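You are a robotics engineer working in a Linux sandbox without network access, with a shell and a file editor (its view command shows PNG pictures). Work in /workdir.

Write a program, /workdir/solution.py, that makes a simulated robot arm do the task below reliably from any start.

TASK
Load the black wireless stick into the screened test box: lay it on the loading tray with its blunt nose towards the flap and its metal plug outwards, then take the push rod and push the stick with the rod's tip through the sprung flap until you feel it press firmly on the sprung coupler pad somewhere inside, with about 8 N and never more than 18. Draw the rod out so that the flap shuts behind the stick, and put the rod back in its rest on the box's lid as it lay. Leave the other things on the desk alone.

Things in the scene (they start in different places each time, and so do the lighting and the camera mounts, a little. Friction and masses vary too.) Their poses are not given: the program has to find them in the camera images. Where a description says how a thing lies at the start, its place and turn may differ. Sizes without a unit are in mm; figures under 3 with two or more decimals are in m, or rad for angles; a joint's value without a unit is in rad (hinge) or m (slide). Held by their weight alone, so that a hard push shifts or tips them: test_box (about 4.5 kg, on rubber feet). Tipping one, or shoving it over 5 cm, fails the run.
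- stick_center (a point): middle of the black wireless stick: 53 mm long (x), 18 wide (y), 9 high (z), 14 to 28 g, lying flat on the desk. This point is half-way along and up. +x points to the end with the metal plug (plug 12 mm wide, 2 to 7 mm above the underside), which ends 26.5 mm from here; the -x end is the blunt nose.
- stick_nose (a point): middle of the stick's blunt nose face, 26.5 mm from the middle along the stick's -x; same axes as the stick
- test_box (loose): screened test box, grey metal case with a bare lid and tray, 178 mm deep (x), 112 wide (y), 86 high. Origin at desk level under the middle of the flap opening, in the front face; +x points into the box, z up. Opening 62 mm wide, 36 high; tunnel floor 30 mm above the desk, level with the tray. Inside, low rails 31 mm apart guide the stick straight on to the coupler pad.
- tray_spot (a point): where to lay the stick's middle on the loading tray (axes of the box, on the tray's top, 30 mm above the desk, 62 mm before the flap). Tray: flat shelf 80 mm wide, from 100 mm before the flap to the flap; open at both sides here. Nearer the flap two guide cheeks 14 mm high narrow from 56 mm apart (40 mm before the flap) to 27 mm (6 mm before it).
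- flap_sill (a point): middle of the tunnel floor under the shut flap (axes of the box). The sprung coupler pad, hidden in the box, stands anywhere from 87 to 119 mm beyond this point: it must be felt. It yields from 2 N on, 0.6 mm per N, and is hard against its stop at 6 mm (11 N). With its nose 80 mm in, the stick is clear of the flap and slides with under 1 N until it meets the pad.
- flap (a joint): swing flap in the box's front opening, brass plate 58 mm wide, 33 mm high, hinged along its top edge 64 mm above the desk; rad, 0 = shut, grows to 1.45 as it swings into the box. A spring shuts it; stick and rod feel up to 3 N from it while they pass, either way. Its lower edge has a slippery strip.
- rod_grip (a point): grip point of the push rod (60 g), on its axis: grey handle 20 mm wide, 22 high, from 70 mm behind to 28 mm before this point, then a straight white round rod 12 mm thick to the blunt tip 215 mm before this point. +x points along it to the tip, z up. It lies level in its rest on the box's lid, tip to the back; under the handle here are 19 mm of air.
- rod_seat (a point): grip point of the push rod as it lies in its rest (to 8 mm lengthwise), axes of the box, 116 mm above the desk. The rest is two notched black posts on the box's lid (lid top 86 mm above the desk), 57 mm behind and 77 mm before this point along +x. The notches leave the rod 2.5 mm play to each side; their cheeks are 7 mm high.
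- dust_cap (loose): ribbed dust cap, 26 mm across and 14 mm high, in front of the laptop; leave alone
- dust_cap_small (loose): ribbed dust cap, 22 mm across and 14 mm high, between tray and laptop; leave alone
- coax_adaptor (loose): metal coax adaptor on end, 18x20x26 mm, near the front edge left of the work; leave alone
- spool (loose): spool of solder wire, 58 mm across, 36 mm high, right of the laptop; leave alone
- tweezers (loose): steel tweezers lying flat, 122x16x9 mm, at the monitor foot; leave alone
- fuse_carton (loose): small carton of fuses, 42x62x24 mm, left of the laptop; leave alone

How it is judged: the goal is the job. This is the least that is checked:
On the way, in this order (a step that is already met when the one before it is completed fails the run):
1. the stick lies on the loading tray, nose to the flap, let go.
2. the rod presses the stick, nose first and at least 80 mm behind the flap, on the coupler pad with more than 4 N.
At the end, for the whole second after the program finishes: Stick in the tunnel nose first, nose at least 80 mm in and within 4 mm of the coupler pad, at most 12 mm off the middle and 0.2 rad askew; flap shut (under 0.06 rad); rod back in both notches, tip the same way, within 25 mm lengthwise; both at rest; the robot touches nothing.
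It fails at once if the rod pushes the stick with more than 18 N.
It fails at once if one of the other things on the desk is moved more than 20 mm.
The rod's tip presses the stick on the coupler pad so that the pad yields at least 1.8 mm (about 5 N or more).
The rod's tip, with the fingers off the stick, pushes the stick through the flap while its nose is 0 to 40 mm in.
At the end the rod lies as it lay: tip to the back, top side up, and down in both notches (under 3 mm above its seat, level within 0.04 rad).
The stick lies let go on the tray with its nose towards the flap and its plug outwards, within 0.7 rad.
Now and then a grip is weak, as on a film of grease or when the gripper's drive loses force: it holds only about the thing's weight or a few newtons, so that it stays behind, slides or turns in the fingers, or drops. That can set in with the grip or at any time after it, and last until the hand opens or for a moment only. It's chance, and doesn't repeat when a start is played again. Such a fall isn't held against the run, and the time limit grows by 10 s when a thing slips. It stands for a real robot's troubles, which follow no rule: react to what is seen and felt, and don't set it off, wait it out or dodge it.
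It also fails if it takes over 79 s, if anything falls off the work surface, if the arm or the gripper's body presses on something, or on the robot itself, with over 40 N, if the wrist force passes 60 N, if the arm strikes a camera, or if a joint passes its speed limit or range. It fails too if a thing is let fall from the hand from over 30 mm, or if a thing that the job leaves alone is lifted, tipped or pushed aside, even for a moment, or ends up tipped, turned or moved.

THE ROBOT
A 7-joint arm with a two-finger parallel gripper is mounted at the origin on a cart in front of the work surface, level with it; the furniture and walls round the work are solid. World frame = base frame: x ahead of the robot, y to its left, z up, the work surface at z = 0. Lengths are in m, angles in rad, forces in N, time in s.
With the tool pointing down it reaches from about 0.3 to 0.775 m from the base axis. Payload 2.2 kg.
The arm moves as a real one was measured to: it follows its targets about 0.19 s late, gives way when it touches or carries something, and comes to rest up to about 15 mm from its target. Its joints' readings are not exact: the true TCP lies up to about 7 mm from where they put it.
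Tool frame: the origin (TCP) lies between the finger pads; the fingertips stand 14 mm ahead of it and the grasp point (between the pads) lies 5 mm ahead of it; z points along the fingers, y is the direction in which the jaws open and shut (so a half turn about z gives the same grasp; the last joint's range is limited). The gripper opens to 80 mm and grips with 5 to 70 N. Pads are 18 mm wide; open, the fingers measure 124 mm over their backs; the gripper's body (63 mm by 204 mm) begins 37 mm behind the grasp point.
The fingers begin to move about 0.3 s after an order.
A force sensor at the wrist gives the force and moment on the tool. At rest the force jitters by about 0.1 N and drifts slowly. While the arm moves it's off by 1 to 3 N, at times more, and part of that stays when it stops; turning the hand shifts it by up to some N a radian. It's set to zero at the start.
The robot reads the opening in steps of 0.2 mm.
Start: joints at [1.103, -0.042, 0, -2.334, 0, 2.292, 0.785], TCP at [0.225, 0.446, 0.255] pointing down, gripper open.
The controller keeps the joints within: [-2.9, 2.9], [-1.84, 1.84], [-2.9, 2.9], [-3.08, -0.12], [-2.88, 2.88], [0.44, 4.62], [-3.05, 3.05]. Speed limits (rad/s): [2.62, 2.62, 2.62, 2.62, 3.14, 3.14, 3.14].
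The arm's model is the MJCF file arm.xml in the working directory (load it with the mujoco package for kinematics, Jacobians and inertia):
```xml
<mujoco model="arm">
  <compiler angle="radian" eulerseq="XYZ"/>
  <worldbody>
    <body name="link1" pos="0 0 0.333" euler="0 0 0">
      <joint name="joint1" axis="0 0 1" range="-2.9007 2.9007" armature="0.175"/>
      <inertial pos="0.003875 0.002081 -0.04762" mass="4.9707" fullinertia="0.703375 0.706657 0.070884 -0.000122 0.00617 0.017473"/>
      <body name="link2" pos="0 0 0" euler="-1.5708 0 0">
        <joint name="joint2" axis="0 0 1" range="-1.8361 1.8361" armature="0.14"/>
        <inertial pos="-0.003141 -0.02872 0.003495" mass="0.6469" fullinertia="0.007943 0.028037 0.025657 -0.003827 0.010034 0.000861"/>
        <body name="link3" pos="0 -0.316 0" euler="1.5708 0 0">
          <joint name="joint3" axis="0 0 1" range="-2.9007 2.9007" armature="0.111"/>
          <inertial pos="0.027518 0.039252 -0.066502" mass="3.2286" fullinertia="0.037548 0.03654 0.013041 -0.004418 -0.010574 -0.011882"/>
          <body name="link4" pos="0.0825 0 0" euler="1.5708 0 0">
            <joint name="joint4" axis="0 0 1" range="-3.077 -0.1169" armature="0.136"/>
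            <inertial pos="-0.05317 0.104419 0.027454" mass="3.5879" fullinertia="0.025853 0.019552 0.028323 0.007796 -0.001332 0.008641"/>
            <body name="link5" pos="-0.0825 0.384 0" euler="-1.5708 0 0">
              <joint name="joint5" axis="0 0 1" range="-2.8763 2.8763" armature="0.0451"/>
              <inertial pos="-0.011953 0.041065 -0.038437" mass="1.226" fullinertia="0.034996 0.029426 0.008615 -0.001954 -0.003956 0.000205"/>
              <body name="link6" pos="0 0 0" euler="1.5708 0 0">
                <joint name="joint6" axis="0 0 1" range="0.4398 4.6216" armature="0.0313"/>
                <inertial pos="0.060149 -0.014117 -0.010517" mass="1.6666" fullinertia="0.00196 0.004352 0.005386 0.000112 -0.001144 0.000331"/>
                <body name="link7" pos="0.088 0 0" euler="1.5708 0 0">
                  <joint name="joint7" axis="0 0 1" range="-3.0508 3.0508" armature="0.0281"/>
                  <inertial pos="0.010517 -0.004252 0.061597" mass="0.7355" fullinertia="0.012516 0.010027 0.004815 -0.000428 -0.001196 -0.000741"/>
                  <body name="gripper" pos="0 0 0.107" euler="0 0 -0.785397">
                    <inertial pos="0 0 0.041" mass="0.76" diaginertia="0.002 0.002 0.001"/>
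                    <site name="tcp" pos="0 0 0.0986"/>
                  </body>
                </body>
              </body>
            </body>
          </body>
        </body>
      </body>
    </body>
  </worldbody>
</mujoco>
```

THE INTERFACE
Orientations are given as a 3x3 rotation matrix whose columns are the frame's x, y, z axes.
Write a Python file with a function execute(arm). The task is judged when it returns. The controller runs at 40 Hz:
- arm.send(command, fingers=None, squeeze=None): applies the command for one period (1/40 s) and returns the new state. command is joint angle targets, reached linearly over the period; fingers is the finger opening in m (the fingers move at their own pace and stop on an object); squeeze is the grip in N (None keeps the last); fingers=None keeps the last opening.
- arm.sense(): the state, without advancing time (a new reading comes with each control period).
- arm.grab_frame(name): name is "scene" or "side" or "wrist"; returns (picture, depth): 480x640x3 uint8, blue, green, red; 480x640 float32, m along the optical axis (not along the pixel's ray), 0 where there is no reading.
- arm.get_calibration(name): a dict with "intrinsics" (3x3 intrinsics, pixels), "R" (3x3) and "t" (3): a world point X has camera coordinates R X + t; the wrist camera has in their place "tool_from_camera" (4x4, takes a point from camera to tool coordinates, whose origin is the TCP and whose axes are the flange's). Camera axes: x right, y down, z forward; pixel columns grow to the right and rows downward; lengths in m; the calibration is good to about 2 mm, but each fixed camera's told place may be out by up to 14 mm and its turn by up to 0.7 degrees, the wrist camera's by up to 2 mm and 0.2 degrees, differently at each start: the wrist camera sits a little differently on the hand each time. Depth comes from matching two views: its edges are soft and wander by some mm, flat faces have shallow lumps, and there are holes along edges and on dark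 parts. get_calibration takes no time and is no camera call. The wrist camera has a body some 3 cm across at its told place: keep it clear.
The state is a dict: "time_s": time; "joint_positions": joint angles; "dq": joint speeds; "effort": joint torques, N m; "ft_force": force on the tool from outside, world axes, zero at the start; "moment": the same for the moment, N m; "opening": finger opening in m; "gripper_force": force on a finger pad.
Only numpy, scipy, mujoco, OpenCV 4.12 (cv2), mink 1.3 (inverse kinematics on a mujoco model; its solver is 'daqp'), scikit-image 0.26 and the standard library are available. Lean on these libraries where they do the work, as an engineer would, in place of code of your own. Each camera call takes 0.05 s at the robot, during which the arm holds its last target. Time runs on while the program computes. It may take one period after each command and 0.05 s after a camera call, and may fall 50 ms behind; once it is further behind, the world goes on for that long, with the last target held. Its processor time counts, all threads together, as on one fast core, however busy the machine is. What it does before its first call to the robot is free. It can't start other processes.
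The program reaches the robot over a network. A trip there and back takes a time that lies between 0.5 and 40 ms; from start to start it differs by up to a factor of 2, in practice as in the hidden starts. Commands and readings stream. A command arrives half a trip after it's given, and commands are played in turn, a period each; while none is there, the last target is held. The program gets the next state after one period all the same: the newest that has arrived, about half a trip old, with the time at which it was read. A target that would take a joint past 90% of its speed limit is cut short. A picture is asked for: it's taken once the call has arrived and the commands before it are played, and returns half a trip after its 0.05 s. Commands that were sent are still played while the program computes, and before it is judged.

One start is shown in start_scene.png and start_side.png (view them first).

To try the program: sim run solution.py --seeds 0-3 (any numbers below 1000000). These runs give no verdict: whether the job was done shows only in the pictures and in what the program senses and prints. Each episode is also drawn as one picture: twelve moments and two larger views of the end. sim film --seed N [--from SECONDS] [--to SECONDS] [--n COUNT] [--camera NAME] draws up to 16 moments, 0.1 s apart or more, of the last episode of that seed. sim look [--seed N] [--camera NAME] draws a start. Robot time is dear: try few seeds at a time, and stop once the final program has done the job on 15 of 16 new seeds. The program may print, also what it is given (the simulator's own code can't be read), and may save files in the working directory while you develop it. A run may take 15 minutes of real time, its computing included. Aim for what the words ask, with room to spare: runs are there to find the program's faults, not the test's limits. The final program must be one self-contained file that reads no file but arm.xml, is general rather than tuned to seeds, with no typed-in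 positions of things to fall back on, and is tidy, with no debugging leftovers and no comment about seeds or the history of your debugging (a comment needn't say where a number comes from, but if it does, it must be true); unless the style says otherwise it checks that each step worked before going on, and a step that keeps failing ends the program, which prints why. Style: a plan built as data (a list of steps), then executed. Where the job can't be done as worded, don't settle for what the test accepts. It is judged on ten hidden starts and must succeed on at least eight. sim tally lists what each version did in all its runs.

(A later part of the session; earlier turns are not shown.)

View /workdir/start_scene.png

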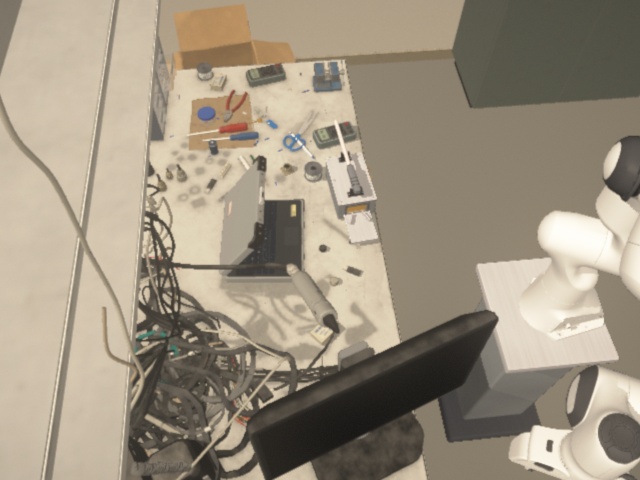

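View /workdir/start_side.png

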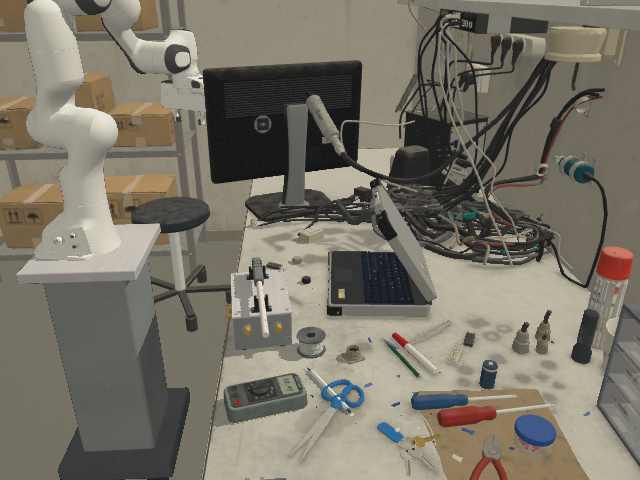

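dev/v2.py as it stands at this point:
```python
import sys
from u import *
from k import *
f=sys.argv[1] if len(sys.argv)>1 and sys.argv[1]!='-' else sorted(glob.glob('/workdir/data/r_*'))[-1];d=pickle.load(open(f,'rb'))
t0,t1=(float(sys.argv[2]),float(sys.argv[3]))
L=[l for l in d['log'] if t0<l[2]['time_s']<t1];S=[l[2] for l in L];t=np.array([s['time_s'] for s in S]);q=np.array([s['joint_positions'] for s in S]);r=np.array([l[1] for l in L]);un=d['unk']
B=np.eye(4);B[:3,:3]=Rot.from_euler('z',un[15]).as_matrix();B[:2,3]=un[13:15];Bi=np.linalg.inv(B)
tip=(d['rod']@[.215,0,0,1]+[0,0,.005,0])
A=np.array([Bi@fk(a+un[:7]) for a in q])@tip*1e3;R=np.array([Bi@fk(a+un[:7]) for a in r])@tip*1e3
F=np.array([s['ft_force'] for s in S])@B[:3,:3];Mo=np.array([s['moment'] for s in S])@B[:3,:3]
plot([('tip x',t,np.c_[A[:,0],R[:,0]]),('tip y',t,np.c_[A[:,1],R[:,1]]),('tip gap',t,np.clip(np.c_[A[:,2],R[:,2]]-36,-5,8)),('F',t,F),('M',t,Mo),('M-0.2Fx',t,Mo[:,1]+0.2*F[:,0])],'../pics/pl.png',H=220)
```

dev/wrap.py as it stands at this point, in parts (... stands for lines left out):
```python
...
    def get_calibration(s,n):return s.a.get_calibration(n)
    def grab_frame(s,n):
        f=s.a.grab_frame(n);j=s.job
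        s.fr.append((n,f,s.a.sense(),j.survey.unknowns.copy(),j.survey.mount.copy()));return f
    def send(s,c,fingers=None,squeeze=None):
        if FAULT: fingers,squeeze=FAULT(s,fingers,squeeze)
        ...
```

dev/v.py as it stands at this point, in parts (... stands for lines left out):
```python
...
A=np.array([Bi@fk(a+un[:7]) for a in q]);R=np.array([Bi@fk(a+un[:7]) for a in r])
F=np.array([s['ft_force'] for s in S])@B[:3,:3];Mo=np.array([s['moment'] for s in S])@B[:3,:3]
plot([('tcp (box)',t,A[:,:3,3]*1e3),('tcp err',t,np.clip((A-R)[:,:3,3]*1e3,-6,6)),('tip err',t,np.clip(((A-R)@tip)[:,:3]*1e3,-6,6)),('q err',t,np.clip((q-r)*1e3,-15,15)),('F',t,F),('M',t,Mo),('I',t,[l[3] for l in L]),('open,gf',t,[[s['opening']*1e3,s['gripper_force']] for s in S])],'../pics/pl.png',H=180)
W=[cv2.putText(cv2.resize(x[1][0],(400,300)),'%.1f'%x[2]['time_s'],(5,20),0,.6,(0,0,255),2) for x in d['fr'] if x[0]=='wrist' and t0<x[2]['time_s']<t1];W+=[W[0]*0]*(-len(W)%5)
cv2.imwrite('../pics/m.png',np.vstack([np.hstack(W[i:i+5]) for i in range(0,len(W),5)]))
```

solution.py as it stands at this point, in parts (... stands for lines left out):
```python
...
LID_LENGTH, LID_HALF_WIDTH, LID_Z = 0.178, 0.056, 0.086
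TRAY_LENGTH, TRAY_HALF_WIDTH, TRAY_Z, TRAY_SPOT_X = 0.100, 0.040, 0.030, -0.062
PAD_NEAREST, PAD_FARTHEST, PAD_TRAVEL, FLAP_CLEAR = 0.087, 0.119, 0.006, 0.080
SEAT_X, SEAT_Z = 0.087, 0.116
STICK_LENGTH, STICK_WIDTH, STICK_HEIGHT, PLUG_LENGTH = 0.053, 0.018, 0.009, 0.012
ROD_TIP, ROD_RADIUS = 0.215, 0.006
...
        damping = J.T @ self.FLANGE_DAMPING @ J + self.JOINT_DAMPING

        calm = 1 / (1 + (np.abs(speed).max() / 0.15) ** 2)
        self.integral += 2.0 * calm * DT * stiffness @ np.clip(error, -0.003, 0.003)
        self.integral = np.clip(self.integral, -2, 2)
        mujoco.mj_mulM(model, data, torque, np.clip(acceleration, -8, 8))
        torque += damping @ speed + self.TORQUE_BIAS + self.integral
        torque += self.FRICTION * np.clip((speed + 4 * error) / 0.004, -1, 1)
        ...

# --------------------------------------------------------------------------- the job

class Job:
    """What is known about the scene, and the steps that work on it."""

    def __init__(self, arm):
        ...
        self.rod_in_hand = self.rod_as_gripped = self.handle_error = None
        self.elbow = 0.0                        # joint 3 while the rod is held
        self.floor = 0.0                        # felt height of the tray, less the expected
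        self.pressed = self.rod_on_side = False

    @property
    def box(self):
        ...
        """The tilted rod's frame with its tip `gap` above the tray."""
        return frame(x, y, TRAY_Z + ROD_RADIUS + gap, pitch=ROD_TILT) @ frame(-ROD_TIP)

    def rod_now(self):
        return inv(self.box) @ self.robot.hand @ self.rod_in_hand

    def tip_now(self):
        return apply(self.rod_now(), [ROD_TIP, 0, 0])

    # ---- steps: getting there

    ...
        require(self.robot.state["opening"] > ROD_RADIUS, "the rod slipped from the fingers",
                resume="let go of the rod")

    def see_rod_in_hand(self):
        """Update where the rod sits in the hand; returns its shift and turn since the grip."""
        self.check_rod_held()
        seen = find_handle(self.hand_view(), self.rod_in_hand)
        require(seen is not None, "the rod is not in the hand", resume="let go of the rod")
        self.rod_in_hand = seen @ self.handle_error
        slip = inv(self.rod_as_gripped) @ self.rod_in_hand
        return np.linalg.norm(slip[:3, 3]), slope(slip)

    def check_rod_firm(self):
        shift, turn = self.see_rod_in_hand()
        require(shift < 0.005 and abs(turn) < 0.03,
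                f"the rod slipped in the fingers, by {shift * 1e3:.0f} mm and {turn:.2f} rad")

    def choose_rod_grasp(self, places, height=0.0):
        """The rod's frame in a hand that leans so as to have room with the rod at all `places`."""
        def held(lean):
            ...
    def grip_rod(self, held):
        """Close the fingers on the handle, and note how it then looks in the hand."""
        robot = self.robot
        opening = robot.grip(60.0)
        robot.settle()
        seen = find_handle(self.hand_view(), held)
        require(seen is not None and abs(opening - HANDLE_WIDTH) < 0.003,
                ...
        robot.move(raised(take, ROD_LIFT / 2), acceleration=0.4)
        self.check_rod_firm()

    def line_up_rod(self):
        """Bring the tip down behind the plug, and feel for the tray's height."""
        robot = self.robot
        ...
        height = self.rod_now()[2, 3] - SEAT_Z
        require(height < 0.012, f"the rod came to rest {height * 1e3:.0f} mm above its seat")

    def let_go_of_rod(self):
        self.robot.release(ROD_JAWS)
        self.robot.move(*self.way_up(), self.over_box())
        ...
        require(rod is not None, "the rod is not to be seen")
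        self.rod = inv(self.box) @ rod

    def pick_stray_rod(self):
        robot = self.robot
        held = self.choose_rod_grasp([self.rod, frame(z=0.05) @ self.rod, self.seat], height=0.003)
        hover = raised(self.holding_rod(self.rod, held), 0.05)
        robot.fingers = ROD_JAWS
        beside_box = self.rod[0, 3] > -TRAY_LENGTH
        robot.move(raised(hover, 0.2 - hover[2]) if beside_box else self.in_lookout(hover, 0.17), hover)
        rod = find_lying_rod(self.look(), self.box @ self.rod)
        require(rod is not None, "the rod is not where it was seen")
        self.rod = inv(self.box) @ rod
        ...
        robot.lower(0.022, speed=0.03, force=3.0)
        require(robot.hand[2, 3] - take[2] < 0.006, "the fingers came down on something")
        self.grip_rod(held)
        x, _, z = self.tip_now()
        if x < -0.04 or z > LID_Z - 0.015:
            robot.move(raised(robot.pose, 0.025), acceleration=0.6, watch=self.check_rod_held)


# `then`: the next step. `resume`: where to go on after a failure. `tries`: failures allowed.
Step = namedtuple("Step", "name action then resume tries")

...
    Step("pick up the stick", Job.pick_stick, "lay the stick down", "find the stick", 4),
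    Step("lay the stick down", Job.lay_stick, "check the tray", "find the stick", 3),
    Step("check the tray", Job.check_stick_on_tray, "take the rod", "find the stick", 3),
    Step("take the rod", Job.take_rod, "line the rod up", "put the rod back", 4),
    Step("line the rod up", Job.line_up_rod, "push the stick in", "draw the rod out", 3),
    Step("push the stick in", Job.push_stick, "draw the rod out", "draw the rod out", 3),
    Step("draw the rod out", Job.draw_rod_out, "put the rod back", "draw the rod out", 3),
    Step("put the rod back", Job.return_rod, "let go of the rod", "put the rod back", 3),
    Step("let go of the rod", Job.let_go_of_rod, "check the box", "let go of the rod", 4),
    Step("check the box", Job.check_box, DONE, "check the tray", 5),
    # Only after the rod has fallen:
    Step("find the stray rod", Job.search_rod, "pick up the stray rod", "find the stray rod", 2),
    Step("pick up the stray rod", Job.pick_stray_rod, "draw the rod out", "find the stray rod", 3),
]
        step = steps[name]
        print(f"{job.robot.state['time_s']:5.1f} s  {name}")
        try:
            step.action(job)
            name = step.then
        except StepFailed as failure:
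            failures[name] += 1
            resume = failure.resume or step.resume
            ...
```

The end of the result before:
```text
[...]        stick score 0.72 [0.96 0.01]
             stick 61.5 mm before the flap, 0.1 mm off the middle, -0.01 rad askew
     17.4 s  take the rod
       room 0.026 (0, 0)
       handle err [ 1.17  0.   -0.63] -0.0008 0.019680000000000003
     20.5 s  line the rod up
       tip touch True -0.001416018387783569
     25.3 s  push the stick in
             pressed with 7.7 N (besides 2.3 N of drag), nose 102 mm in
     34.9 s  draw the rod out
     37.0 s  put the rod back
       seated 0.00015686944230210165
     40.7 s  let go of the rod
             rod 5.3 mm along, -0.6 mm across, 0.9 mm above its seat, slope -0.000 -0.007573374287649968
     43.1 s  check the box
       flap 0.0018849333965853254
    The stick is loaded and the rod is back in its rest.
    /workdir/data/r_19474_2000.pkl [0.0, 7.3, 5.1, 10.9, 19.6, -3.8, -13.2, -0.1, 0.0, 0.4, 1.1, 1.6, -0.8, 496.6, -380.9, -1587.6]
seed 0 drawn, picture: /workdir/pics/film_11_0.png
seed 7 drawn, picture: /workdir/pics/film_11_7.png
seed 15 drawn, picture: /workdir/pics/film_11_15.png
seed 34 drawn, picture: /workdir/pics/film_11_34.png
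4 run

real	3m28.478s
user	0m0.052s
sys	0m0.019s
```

```bash
cd /workdir; wc -l solution.py; ls -la data | tail -5; python - <<'E'
import pickle,glob,numpy as np
U={'19489':[0.0, 1.0, 2.7, 2.8, 16.7, -4.3, -12.9, 0.0, -0.0, 0.4, -0.4, -0.3, -0.8, 501.6, -218.6, -1496.1],'19476':[-0.0, 3.4, 2.6, 6.2, 19.0, -2.9, -15.2, -0.2, 0.0, 0.4, -1.8, 0.3, -0.9, 513.6, -262.6, -1635.7]}
for k,un in U.items():
    f=glob.glob('data/r_%s*'%k)[0];u=pickle._Unpickler(open(f,'rb'))
    try:u.load()
    except Exception as e:pass
    log=[x for st in u.metastack for x in st if isinstance(x,list) and len(x)>1000][0]
    rod=np.diag([-1.,1,-1,1]);rod[0,3]=.01
    pickle.dump(dict(log=log,unk=np.array(un)/1e3,rod=rod),open('data/x_%s.pkl'%k,'wb'))
E
rm data/r_194* data/r_195*
python - <<'E'
s=open('/workdir/dev/wrap.py').read()
s=s.replace("s.fr.append((n,f,","g=(cv2.imencode('.jpg',f[0],[1,92])[1],(f[1]*2e4).clip(0,65535).astype('u2'))\n        if len(s.fr)<75:s.fr.append((n,g,")
open('/workdir/dev/wrap.py','w').write(s)
s=open('/workdir/dev/v.py').read()
s=s.replace("cv2.resize(x[1][0],","cv2.resize(cv2.imdecode(x[1][0],1),")
open('/workdir/dev/v.py','w').write(s)
E
cd dev; python v2.py ../data/x_19476.pkl 22.5 40; cp ../pics/pl.png ../pics/pl2.png;  python v2.py ../data/x_19489.pkl 23 39; cd ..; sim film --seed 34 --from 20.5 --to 26 --n 12 --camera scene
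```

View /workdir/pics/pl2.png

View /workdir/pics/film_11_15.png

```text
1190 solution.py
-rw-r--r-- 1 agent agent 52830493 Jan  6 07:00 r_18847_1838.pkl
-rw-r--r-- 1 agent agent 67108864 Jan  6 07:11 r_19474_2000.pkl
-rw-r--r-- 1 agent agent 67108864 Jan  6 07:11 r_19476_2003.pkl
-rw-r--r-- 1 agent agent 67108864 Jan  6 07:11 r_19489_1999.pkl
-rw-r--r-- 1 agent agent 67108864 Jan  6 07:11 r_19506_2002.pkl
picture: /workdir/pics/part_1_34.png
```

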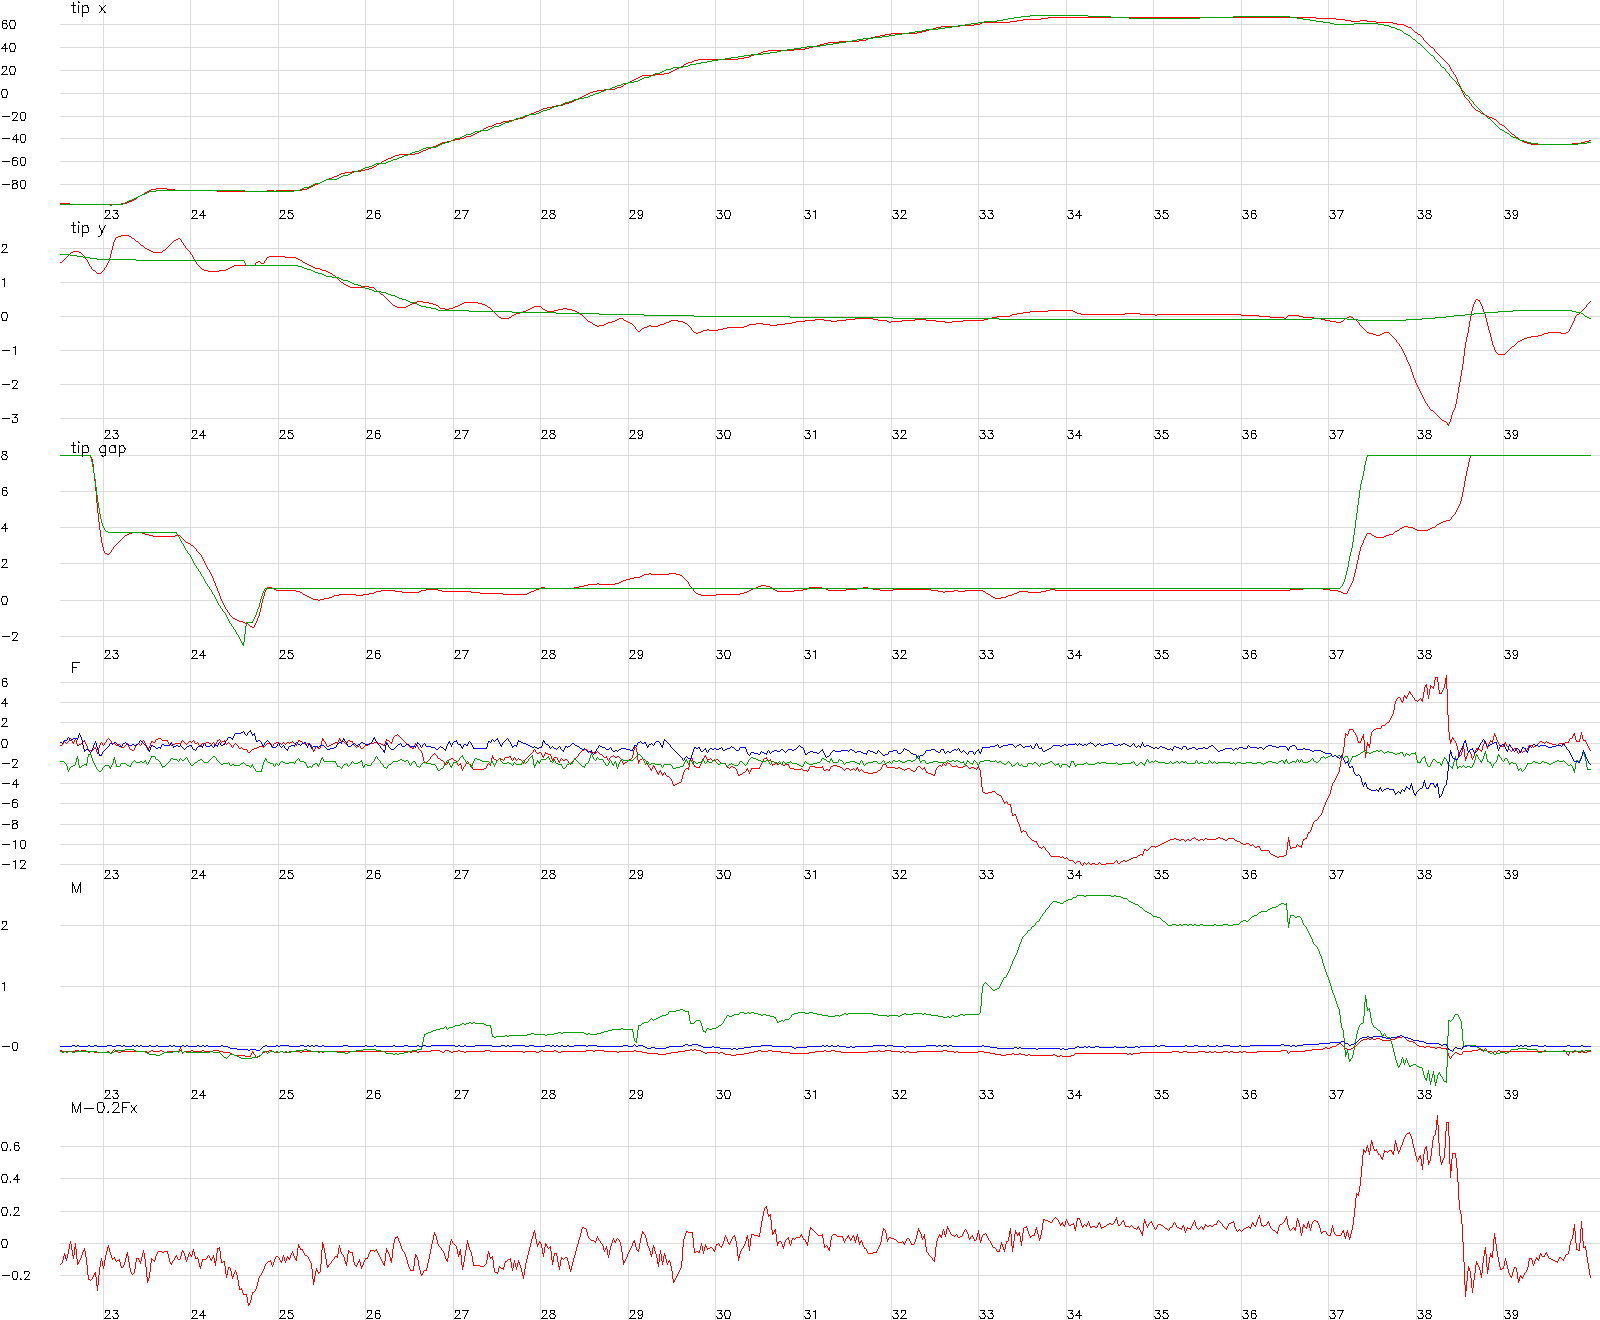

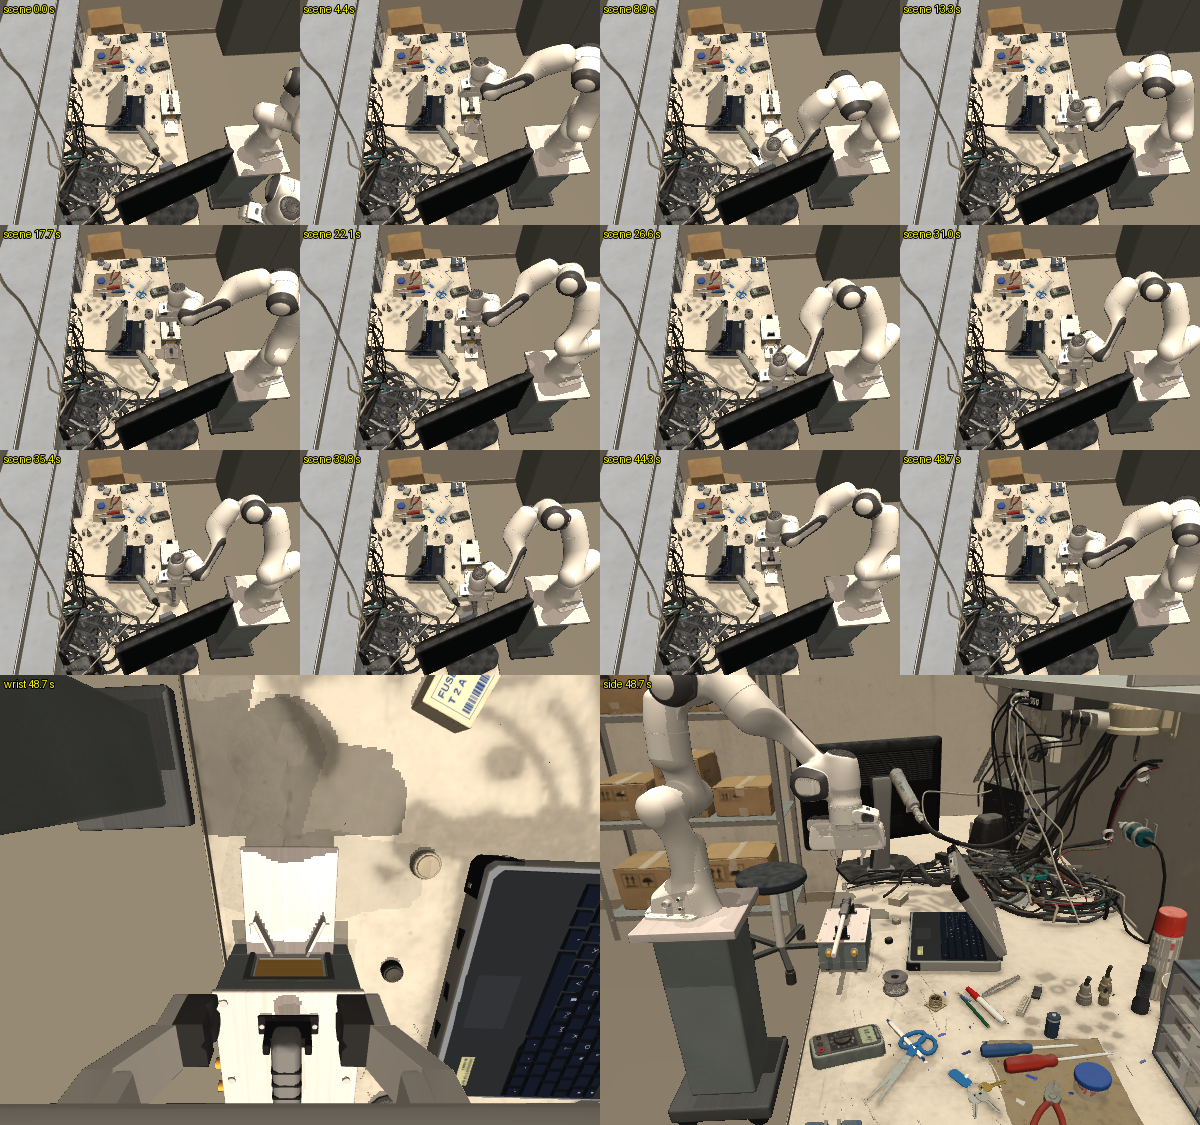

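```bash
cd /workdir; python - <<'E'
s=open('solution.py').read()
def rep(a,b):
    global s
    assert s.count(a)==1,(s.count(a),a)
    s=s.replace(a,b)
def between(a,b,new):
    global s
    i=s.index(a);j=s.index(b,i);s=s[:i]+new+s[j:]
rep('''        self.integral += 2.0 * calm * DT * stiffness @ np.clip(error, -0.003, 0.003)
        self.integral = np.clip(self.integral, -2, 2)
''','''        if load is None or np.linalg.norm(load[1]) < 3:
            self.integral += 2.0 * calm * DT * stiffness @ np.clip(error, -0.003, 0.003)
            self.integral = np.clip(self.integral, -2, 2)
''')
rep('''SEAT_X, SEAT_Z =''','''FLAP_CLAMPS = 0.030         # with its tip this far in, the flap holds the rod down on the tray
SEAT_X, SEAT_Z =''')
rep('''class Job:
''','''class Stroke:
    """Slides the held rod along the box's axis, its tip just over the floor."""

    def __init__(self, job):
        self.job, self.robot, self.held = job, job.robot, job.rod_to_steer()
        self.axis = job.box[:3, 0]
        self.x, self.y, _ = job.tip_now(self.held)
        self.load = 0.0
        self.robot.move(self.pose())

    def pose(self):
        tip = self.job.tip_at(self.x, self.job.floor + TIP_GAP, self.y)
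        return self.job.holding_rod(tip, self.held)

    def push(self, samples=3):
        """The force with which the hand pushes inwards."""
        return (self.job.unloaded - self.robot.wrench(samples))[:3] @ self.axis

    def advance(self, speed):
        """Go on for one period; returns how far in the tip is."""
        job = self.job
        self.x += speed * DT
        self.y -= np.clip(self.y, -0.002 * DT, 0.002 * DT)
        self.load += 0.3 * (0.7 * np.clip(self.push(), -8, 12) - self.load)
        self.robot.follow(self.pose(), (apply(job.box, job.tip_now()), self.load * self.axis))
        job.check_rod_held()
        tip = job.tip_now()
        if speed > 0 and tip[0] > job.plug[0]:
            job.plug = tip[:2]
        return tip[0]


class Job:
''')
rep('''        self.pressed = self.rod_on_side = False
''','''        self.unloaded = np.zeros(6)             # the wrist sensor's reading with nothing touched
        self.pressed = self.rod_on_side = False
''')
rep('''    def rod_now(self):
        return inv(self.box) @ self.robot.hand @ self.rod_in_hand

    def tip_now(self):
        return apply(self.rod_now(), [ROD_TIP, 0, 0])
''','''    def rod_now(self, rod_in_hand=None):
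        held = self.rod_in_hand if rod_in_hand is None else rod_in_hand
        return inv(self.box) @ self.robot.hand @ held

    def tip_now(self, rod_in_hand=None):
        return apply(self.rod_now(rod_in_hand), [ROD_TIP, 0, 0])

    def tip_at_flap(self):
        """Whether the tip is between the guide cheeks or in the tunnel."""
        x, y, z = self.tip_now()
        return -0.04 < x < PAD_FARTHEST and abs(y) < 0.03 and z < LID_Z - 0.015

    def rod_slip(self):
        """How far the rod has shifted and turned in the fingers since it was gripped."""
        slip = inv(self.rod_as_gripped) @ self.rod_in_hand
        return np.linalg.norm(slip[:3, 3]), abs(slope(slip))

    def rod_firm(self):
        shift, turn = self.rod_slip()
        return shift < 0.005 and turn < 0.03

    def rod_swung(self):
        return self.rod_slip()[1] > 0.15

    def rod_to_steer(self):
        """The rod's frame in the hand, but for a large swing, which the hand does not chase."""
        return self.rod_as_gripped if self.rod_swung() else self.rod_in_hand
''')
between('    def see_rod_in_hand','    def choose_rod_grasp','''    def see_rod_in_hand(self):
        """Update where the rod sits in the hand."""
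        self.check_rod_held()
        seen = find_handle(self.hand_view(), self.rod_in_hand)
        require(seen is not None, "the rod is not in the hand", resume="let go of the rod")
        self.rod_in_hand = seen @ self.handle_error

    def check_rod_firm(self):
        self.see_rod_in_hand()
        shift, turn = self.rod_slip()
        require(self.rod_firm(),
                f"the rod slipped in the fingers, by {shift * 1e3:.0f} mm and {turn:.2f} rad")

''')
rep('''        opening = robot.grip(60.0)
''','''        self.unloaded = robot.wrench(6)
        opening = robot.grip(60.0)
''')
between('    def line_up_rod','    def let_go_of_rod','''    def tip_start(self, gap):
        """The hand's pose with the rod's tip behind the plug, and before the guide cheeks."""
        return self.holding_rod(self.tip_at(min(self.plug[0] - 0.009, -0.045), gap, self.plug[1]))

    def carry_rod_to_tray(self):
        self.robot.move(self.holding_rod(frame(z=ROD_LIFT) @ self.rod),
                        self.holding_rod(frame(-0.03 - ROD_TIP, 0, SEAT_Z + ROD_LIFT)),
                        self.tip_start(0.025), acceleration=0.8, watch=self.check_rod_held)
        self.look()
        self.check_rod_firm()

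    def line_up_rod(self):
        """Bring the tip down behind the plug, and feel for the tray's height."""
        robot = self.robot
        robot.move(self.tip_start(0.003), acceleration=0.2)
        if self.tip_now()[0] < -0.087:      # the rounded tip is not yet well over the tray
            robot.move(self.holding_rod(self.tip_at(-0.085, 0.003, self.plug[1])), speed=0.04)
        felt = robot.lower(0.008, speed=0.008, moment=-0.07 * self.box[:3, 1])
        gap = self.tip_now()[2] - TRAY_Z - ROD_RADIUS
        print("   tip touch", felt, gap)
        require(felt, "the rod's tip did not find the tray")
        self.floor = min(gap + 0.0004, 0.001)

    def push_stick(self):
        stroke = Stroke(self)
        self.robot.wait(0.25)
        self.unloaded = self.robot.wrench(6)

        # Through the flap.
        for tick in itertools.count(1):
            left = FLAP_CLEAR - STICK_LENGTH - stroke.x
            if left < 0:
                break
            stroke.advance(min(0.028, 0.004 * tick, 0.012 + 2 * left))
            require(stroke.push() < 8, "the stick jams on its way in")
            if tick % 20 == 0:
                self.check_rod_firm()

        # On to the pad. The flap's drag on the rod is felt too, but does not reach the stick.
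        sliding, drag, steady = [], 0.0, 0
        for tick in range(1, 320):
            speed = np.clip(0.003 * (PRESS_FORCE + drag - stroke.push()), -0.01, 0.012)
            nose = stroke.advance(speed) + STICK_LENGTH
            if nose < PAD_NEAREST - 0.002 or stroke.push() < drag + 1:
                sliding.append(stroke.push(1))
                drag = np.clip(np.median(sliding), 0, 3)
            steady = steady + 1 if abs(stroke.push(6) - drag - PRESS_FORCE) < 0.8 else 0
            if steady >= 16:
                break
            require(nose < PAD_FARTHEST + PAD_TRAVEL + 0.006, "the coupler pad was not felt")
            if tick % 24 == 0:
                self.check_rod_firm()
        force = stroke.push(8) - drag
        require(steady >= 16, "the push did not build up")
        self.see_rod_in_hand()
        nose = stroke.advance(0.0) + STICK_LENGTH
        print(f"         {force:.1f} N on the pad and {drag:.1f} N of drag, nose {nose * 1e3:.0f} mm in")
        require(nose > PAD_NEAREST, "the stick stopped short of the coupler pad")
        self.pressed = True

        # Let the pad come back slowly, so that it does not throw the stick off.
        for tick in range(1, 80):
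            if stroke.advance(-0.012) + STICK_LENGTH < nose - PAD_TRAVEL - 0.003:
                break

    def draw_rod_out(self):
        def check_grip():
            self.see_rod_in_hand()
            require(self.rod_firm() or self.tip_now()[0] < FLAP_CLAMPS,
                    "the rod slips in the fingers", resume="set the rod down")

        if not self.tip_at_flap():
            return None
        check_grip()
        stroke = Stroke(self)
        for tick in itertools.count(1):
            left = self.tip_now()[0] + 0.04
            if left < 0:
                break
            require(stroke.x > -TRAY_LENGTH, "the rod is held back in the box")
            stroke.advance(-min(0.06, 0.012 + 0.002 * tick, 0.012 + 3 * left))
            if tick % 16 == 0:
                check_grip()
        self.robot.brake()
        self.see_rod_in_hand()
        if not self.pressed and self.rod_firm() and self.plug[0] + STICK_LENGTH > 0:
            return "line the rod up"
        return None

    def return_rod(self):
        """Carry the rod over its rest and lower it into the notches."""
        robot = self.robot
        self.see_rod_in_hand()
        rod = self.rod_now(self.rod_to_steer())
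        if np.any(np.abs(rod - self.seat)[:2, 3] > (0.015, 0.002)) or abs(heading(rod)) > 0.02:
            hang = ROD_TIP * np.sin(0.65) if self.rod_swung() else 0.0
            z = SEAT_Z + ROD_LIFT + hang
            rising = frame(max(rod[0, 3], -0.04 - ROD_TIP), rod[1, 3], z, heading(rod))
            robot.move(self.holding_rod(rising, self.rod_to_steer()),
                       self.holding_rod(frame(self.seat[0, 3], 0, z), self.rod_to_steer()),
                       acceleration=0.8, watch=self.check_rod_held)
            self.look()
            self.see_rod_in_hand()
        if self.rod_swung():
            robot.squeeze = 6.0     # lets the rest turn the rod level
        seat = self.holding_rod(self.seat, self.rod_to_steer())
        robot.move(raised(seat, np.clip(robot.pose[2] - seat[2], 0, 0.011)), acceleration=0.4)
        robot.lower(robot.pose[2] - seat[2] + 0.003, speed=0.015, force=2.0)
        print("   seated", robot.hand[2, 3] - seat[2])
        self.see_rod_in_hand()
        height = self.rod_now()[2, 3] - SEAT_Z
        require(height < 0.012, f"the rod came to rest {height * 1e3:.0f} mm above its seat")

''')
rep('''    def pick_stray_rod(self):
        robot = self.robot
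        held = self.choose_rod_grasp([self.rod, frame(z=0.05) @ self.rod, self.seat], height=0.003)
        hover = raised(self.holding_rod(self.rod, held), 0.05)
        robot.fingers = ROD_JAWS
        beside_box = self.rod[0, 3] > -TRAY_LENGTH
        robot.move(raised(hover, 0.2 - hover[2]) if beside_box else self.in_lookout(hover, 0.17), hover)
''','''    def set_rod_down(self):
        """Leave the rod lying on the tray, its tip under the flap, to grip it afresh."""
        x, y, _ = self.tip_now()
        self.rod = frame(x - ROD_TIP, y, TRAY_Z + ROD_RADIUS)
        self.robot.move(self.holding_rod(frame(z=0.002) @ self.rod, self.rod_to_steer()),
                        acceleration=0.3)
        self.robot.release(ROD_JAWS)
        self.robot.move(raised(self.robot.pose, 0.04))

    def pick_stray_rod(self):
        robot = self.robot
        held = self.choose_rod_grasp([self.rod, frame(z=0.05) @ self.rod, self.seat,
                                      self.tip_at(-0.045, 0.01)], height=0.003)
        hover = raised(self.holding_rod(self.rod, held), 0.05)
        robot.fingers = ROD_JAWS
        if robot.pose[2] < 0.2:
            robot.move(hover)
        elif self.rod[0, 3] > -TRAY_LENGTH:
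            robot.move(raised(hover, max(0.2 - hover[2], 0)), hover)
        else:
            robot.move(self.in_lookout(hover, 0.17), hover)
''')
rep('''        x, _, z = self.tip_now()
        if x < -0.04 or z > LID_Z - 0.015:
''','''        if not self.tip_at_flap():
''')
rep('''    Step("take the rod", Job.take_rod, "line the rod up", "put the rod back", 4),
''','''    Step("take the rod", Job.take_rod, "carry the rod to the tray", "put the rod back", 4),
    Step("carry the rod to the tray", Job.carry_rod_to_tray, "line the rod up", "put the rod back", 3),
''')
rep('''"put the rod back", "draw the rod out", 3),''','''"put the rod back", "draw the rod out", 4),''')
rep('''    # Only after the rod has fallen:
''','''    # Only after the rod has slipped or fallen:
    Step("set the rod down", Job.set_rod_down, "pick up the stray rod", STOP, 1),
''')
rep('''            step.action(job)
            name = step.then
''','''            name = step.action(job) or step.then
''')
rep("# `then`: the next step. `resume`: where to go on after a failure. `tries`: failures allowed.","# `then`: the next step, unless the action returns another. `resume`: where to go on after a\n# failure, unless the failure names another step. `tries`: failures after which to give up.")
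open('solution.py','w').write(s)
E
cat > dev/f_cheek.py <<'E'
_d=_Job.draw_rod_out
def _probe(self):
    r=_d(self);rb=self.robot;ys=[]
    rb.move(self.holding_rod(self.tip_at(-0.008,self.floor+0.003)),acceleration=0.2)
    for sg in (1,-1):
        rb.move(self.holding_rod(self.tip_at(-0.008,self.floor+0.003,sg*0.004)),acceleration=0.2);rb.settle();rb.wait(0.2);z=rb.wrench(6)
        for i in range(100):
            rb.follow(self.holding_rod(self.tip_at(-0.008,self.floor+0.003,sg*(0.004+i*0.00015))))
            if abs((rb.wrench(2)-z)[5])>0.05:break
        ys.append(self.tip_now()[1])
    print('CHEEKS',ys,np.mean(ys))
    rb.move(self.holding_rod(self.tip_at(-0.008,0.003)),self.holding_rod(self.tip_at(-0.045,0.003)),acceleration=0.2)
    return r
PLAN=[p._replace(action=_probe) if p.name=='draw the rod out' else p for p in PLAN]
E
cat > dev/f_base.py <<'E'
_F={}
def _drop(key,cond,s,fingers,squeeze,n=14):
    if key not in _F and cond():_F[key]=n;print('   >>> DROP',key,s.job.robot.state['time_s'])
    if _F.get(key,0)>0:_F[key]-=1;return 0.03,squeeze
    return fingers,squeeze
def _bx(s):return apply(inv(s.job.box),s.job.robot.hand[:3,3])
E
cat dev/f_base.py - > dev/f_a.py <<'E'
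def FAULT(s,f,q):
    j=s.job
    f,q=_drop('stick',lambda:q==30 and f==0 and _bx(s)[2]>0.06,s,f,q)
    if q==60 and f==0 and j.rod_in_hand is not None and 'w' not in _F and j.tip_at_flap():_F['w']=1;print('   >>> WEAK')
    if _F.get('w')==1:
        if f>0:_F['w']=2
        else:q=2.0
    return f,q
E
cat dev/f_base.py - > dev/f_b.py <<'E'
def FAULT(s,f,q):
    return _drop('rod',lambda:q==60 and f==0 and _bx(s)[0]<-0.05,s,f,q)
E
cat dev/f_base.py - > dev/f_c.py <<'E'
def FAULT(s,f,q):
    j=s.job
    return _drop('rod',lambda:q==60 and f==0 and j.rod_in_hand is not None and j.tip_at_flap() and j.tip_now()[0]>-0.02,s,f,q)
E
cat > dev/run.sh <<'E'
cd /workdir; n=dev/logged_$(basename ${2:-plain.py}); cat solution.py dev/wrap.py $2 > $n; sim run $n --seeds $1
E
(bash dev/run.sh 38 dev/f_cheek.py > /tmp/o1 2>&1 &  bash dev/run.sh 12 dev/f_a.py > /tmp/o2 2>&1 & bash dev/run.sh 21 dev/f_b.py > /tmp/o3 2>&1 & bash dev/run.sh 37 dev/f_c.py > /tmp/o4 2>&1 & wait); cat /tmp/o[1-4]
```

```text
seed 38: ran (61.09 s, 0.61 s of it while the program computed)
  peaks (forces smoothed over 0.04 s; joint_speed as a share of its limit): {'wrist_N': 11.09, 'joint_speed': 0.67}
  printed:
      0.0 s  map the desk
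       mount [-0.53  1.14 -0.71]
      0.0 s  fly to the box
      3.5 s  measure the box
             rod -8.2 mm along, 0.1 mm across, 0.1 mm above its seat, slope 0.001 -0.007541642069712499
      4.1 s  find the stick
       stick score 0.45 [0.01 0.93]
      5.6 s  pick up the stick
       room 0.033 (0, 0.2, 0)
       stick score 0.58 [0.98 0.01]
     12.9 s  lay the stick down
       laid 6.29830949902821e-05
     19.5 s  check the tray
             rod -8.5 mm along, 0.1 mm across, 0.1 mm above its seat, slope 0.003 -0.004112195760603603
       stick score 0.55 [0.94 0.01]
             stick 60.5 mm before the flap, 1.7 mm off the middle, -0.03 rad askew
     21.3 s  take the rod
       room 0.023 (0, 0.9)
       handle err [ 2.2   0.   -1.36] 0.0038 0.019680000000000003
     25.6 s  carry the rod to the tray
     28.4 s  line the rod up
       tip touch True -0.0024076722575466173
     30.9 s  push the stick in
             8.7 N on the pad and 2.4 N of drag, nose 123 mm in
     42.4 s  draw the rod out
    CHEEKS [np.float64(0.008671077086153623), np.float64(-0.010505457902788376)] -0.0009171904083173765
     51.4 s  put the rod back
       seated -0.0010737421496519184
     55.3 s  let go of the rod
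             rod -7.9 mm along, -1.6 mm across, -0.1 mm above its seat, slope -0.001 -0.0016159348133635448
     58.3 s  check the box
       flap 0.001781043876786903
    The stick is loaded and the rod is back in its rest.
    /workdir/data/r_19850_2165.pkl [0.0, -3.1, 6.8, -5.1, 19.3, 0.5, -21.5, -0.1, 0.0, 1.3, 0.2, -1.5, -1.3, 501.6, -241.3, -1490.3]
seed 38 drawn, picture: /workdir/pics/film_13_38.png
1 run
seed 12: ran (30.29 s, 1.82 s of it while the program computed)
  peaks (forces smoothed over 0.04 s; joint_speed as a share of its limit): {'wrist_N': 8.28, 'joint_speed': 0.67}
  printed:
      0.0 s  map the desk
       mount [ 0.34  0.56 -0.36]
      0.0 s  fly to the box
      3.7 s  measure the box
             rod -5.4 mm along, -0.1 mm across, 1.5 mm above its seat, slope 0.002 0.003952993820792322
      4.0 s  find the stick
       stick score 0.6 [0.82 0.01]
      5.3 s  pick up the stick
       room 0.008 (0, -0.2, 0)
       stick score 0.74 [0.98 0.  ]
             failed: the fingers came down on something
      9.6 s  find the stick
       stick score 0.59 [0.92 0.01]
     11.8 s  pick up the stick
       room 0.008 (0, 0, 0)
       stick score 0.74 [0.98 0.01]
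             failed: the fingers came down on something
     16.2 s  find the stick
       stick score 0.58 [0.92 0.01]
     18.5 s  pick up the stick
       room 0.01 (0, 0.2, 0)
       stick score 0.76 [0.98 0.01]
             failed: the fingers came down on something
     22.5 s  find the stick
       stick score 0.58 [0.88 0.01]
     24.9 s  pick up the stick
       room 0.009 (0, 0, 0)
       stick score 0.74 [0.99 0.  ]
    Giving up at 'pick up the stick': the fingers came down on something.
    /workdir/data/r_19748_2166.pkl [-0.0, 6.3, 6.3, 10.0, 18.3, -3.9, -19.9, -0.1, 0.0, 0.1, -0.9, -0.3, -1.2, 513.7, -300.5, -1594.3]
seed 12 drawn, picture: /workdir/pics/film_12_12.png
1 run
seed 21: ran (97.32 s, 1.15 s of it while the program computed)
  peaks (forces smoothed over 0.04 s; joint_speed as a share of its limit): {'wrist_N': 10.94, 'joint_speed': 0.6}
  printed:
      0.0 s  map the desk
       mount [ 0.65  0.6  -0.15]
      0.0 s  fly to the box
      3.7 s  measure the box
             rod 6.1 mm along, 0.4 mm across, 0.4 mm above its seat, slope 0.001 0.0040669121459868335
      4.0 s  find the stick
       stick score 0.54 [0.84 0.01]
      5.3 s  pick up the stick
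       room 0.016 (0, 0, 0)
       stick score 0.67 [0.88 0.01]
      9.9 s  lay the stick down
       laid 0.00015994869895088332
     14.5 s  check the tray
             rod 6.8 mm along, 0.6 mm across, 0.4 mm above its seat, slope -0.000 0.009704995474818639
       stick score 0.72 [0.98 0.01]
             stick 61.5 mm before the flap, 1.1 mm off the middle, -0.01 rad askew
     16.0 s  take the rod
       room 0.017 (0, 0)
       handle err [ 0.31  0.   -0.26] 0.0003 0.019680000000000003
     19.1 s  carry the rod to the tray
       >>> DROP rod 20.1333
             failed: the rod slipped from the fingers
     21.1 s  let go of the rod
             failed: the rod is not in its rest
     23.9 s  find the stray rod
     25.5 s  pick up the stray rod
       room 0.029 (0, 0)
       stray [-0.226   0.0004  0.0219] 0.029913540630287342 0.15701723484316735
       handle err [0.54 0.   0.27] 0.0019 0.019680000000000003
     29.3 s  draw the rod out
     31.2 s  put the rod back
       seated 0.0004319815578235492
     35.2 s  let go of the rod
             rod 5.5 mm along, 0.1 mm across, 0.4 mm above its seat, slope 0.000 0.010524045765128427
     37.5 s  check the box
             failed: the stick has not been pressed home yet
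     37.5 s  check the tray
             rod 5.6 mm along, 0.1 mm across, 0.3 mm above its seat, slope 0.000 0.003711294451201345
       stick score 0.48 [0.9  0.01]
             stick 93.0 mm before the flap, 1.9 mm off the middle, -0.06 rad askew
             failed: the stick lies askew on the tray
     37.9 s  pick up the stick
       room 0.025 (0, 0, 0)
       stick score 0.51 [0.82 0.01]
     42.7 s  lay the stick down
       laid -5.593467105618338e-05
     47.0 s  check the tray
             rod 5.8 mm along, -0.5 mm across, 0.4 mm above its seat, slope -0.003 0.0009104728240302811
       stick score 0.71 [0.96 0.02]
             stick 63.0 mm before the flap, 0.8 mm off the middle, 0.03 rad askew
     48.6 s  take the rod
       room 0.018 (0, 0)
       handle err [ 0.4   0.   -0.28] 0.0004 0.019680000000000003
     51.7 s  carry the rod to the tray
             failed: the rod slipped in the fingers, by 1 mm and 0.03 rad
     54.3 s  put the rod back
       seated -4.0647427407808356e-05
     58.1 s  let go of the rod
             rod 5.3 mm along, 0.6 mm across, 0.3 mm above its seat, slope -0.002 0.008258778653330051
     60.3 s  check the box
             failed: the stick has not been pressed home yet
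     60.4 s  check the tray
             rod 5.7 mm along, 0.6 mm across, 0.3 mm above its seat, slope -0.001 0.013756246178622101
       stick score 0.71 [0.98 0.01]
             stick 63.5 mm before the flap, 0.8 mm off the middle, 0.04 rad askew
     60.7 s  take the rod
       room 0.018 (0, 0)
       handle err [-0.19  0.   -0.33] 0.0001 0.019680000000000003
             failed: the rod slipped in the fingers, by 10 mm and 0.00 rad
     63.9 s  put the rod back
       seated -0.0014045652871713943
     64.5 s  let go of the rod
             rod 5.7 mm along, 0.3 mm across, 0.3 mm above its seat, slope -0.001 0.006968017352605271
     66.8 s  check the box
             failed: the stick has not been pressed home yet
     66.8 s  check the tray
             rod 6.2 mm along, 0.8 mm across, 0.4 mm above its seat, slope 0.001 0.011125915668549154
       stick score 0.73 [0.97 0.02]
             stick 63.5 mm before the flap, 0.9 mm off the middle, 0.01 rad askew
     67.1 s  take the rod
       room 0.018 (0, 0)
       handle err [ 0.25  0.   -0.28] 0.0012 0.019680000000000003
     70.2 s  carry the rod to the tray
     72.8 s  line the rod up
       tip touch True -0.000851791004134345
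     75.1 s  push the stick in
             8.5 N on the pad and 2.4 N of drag, nose 113 mm in
     85.8 s  draw the rod out
     88.4 s  put the rod back
       seated -9.873544361288511e-05
     92.5 s  let go of the rod
             rod 5.8 mm along, 0.4 mm across, 0.4 mm above its seat, slope 0.002 0.01229569667116855
     94.8 s  check the box
       flap 0.0019714163446183097
    The stick is loaded and the rod is back in its rest.
    /workdir/data/r_19974_2167.pkl [-0.0, 1.1, 5.3, -1.4, 17.2, 0.4, -16.8, 0.1, -0.0, 0.2, 0.6, -0.4, -1.0, 536.4, -294.5, -1612.4]
seed 21 drawn, picture: /workdir/pics/film_14_21.png
1 run
seed 37: ran (62.59 s, 0.57 s of it while the program computed)
  peaks (forces smoothed over 0.04 s; joint_speed as a share of its limit): {'wrist_N': 11.16, 'joint_speed': 0.6}
  printed:
      0.0 s  map the desk
       mount [-0.96  0.11  1.65]
      0.0 s  fly to the box
      3.7 s  measure the box
             rod -1.7 mm along, 0.6 mm across, 0.7 mm above its seat, slope -0.002 -0.000861114046134495
      4.1 s  find the stick
       stick score 0.62 [0.91 0.01]
      5.4 s  pick up the stick
       room 0.023 (0, 0, 0.9)
       stick score 0.73 [0.98 0.  ]
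     11.7 s  lay the stick down
       laid 0.0013924049183352688
     17.2 s  check the tray
             rod -2.1 mm along, 0.5 mm across, 0.7 mm above its seat, slope 0.002 0.004164571135405401
       stick score 0.71 [0.97 0.01]
             stick 63.0 mm before the flap, 0.4 mm off the middle, 0.01 rad askew
     18.7 s  take the rod
       room 0.026 (0, 0)
       handle err [ 0.36  0.   -1.16] -0.0004 0.019680000000000003
     21.8 s  carry the rod to the tray
     24.6 s  line the rod up
       tip touch True -0.0009794885721391786
     27.2 s  push the stick in
       >>> DROP rod 30.3917
             failed: the rod slipped in the fingers, by 32 mm and 0.19 rad
     31.1 s  draw the rod out
             failed: the rod slipped from the fingers
     31.4 s  let go of the rod
             failed: the rod is not in its rest
     34.3 s  find the stray rod
     36.0 s  pick up the stray rod
       room 0.029 (0, 0)
       stray [-0.226   0.0004  0.02  ] 0.00993403759667551 0.12957409184470056
       handle err [ 0.05  0.   -0.19] 0.0001 0.019680000000000003
     40.2 s  draw the rod out
     42.0 s  line the rod up
       tip touch True -0.0008280859014249149
     43.4 s  push the stick in
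             8.6 N on the pad and 2.5 N of drag, nose 103 mm in
     51.4 s  draw the rod out
     53.8 s  put the rod back
       seated 0.000672548349975044
     57.5 s  let go of the rod
             rod -1.6 mm along, -0.2 mm across, 0.8 mm above its seat, slope 0.001 -0.0036216843419338987
     59.8 s  check the box
       flap 0.0018977861927616524
    The stick is loaded and the rod is back in its rest.
    /workdir/data/r_19866_2168.pkl [0.0, 0.5, 2.5, 0.6, 16.5, -3.7, -15.1, 0.0, 0.0, 0.5, -2.3, -2.3, -0.9, 514.7, -321.7, -1484.6]
seed 37 drawn, picture: /workdir/pics/film_15_37.png
1 run
```

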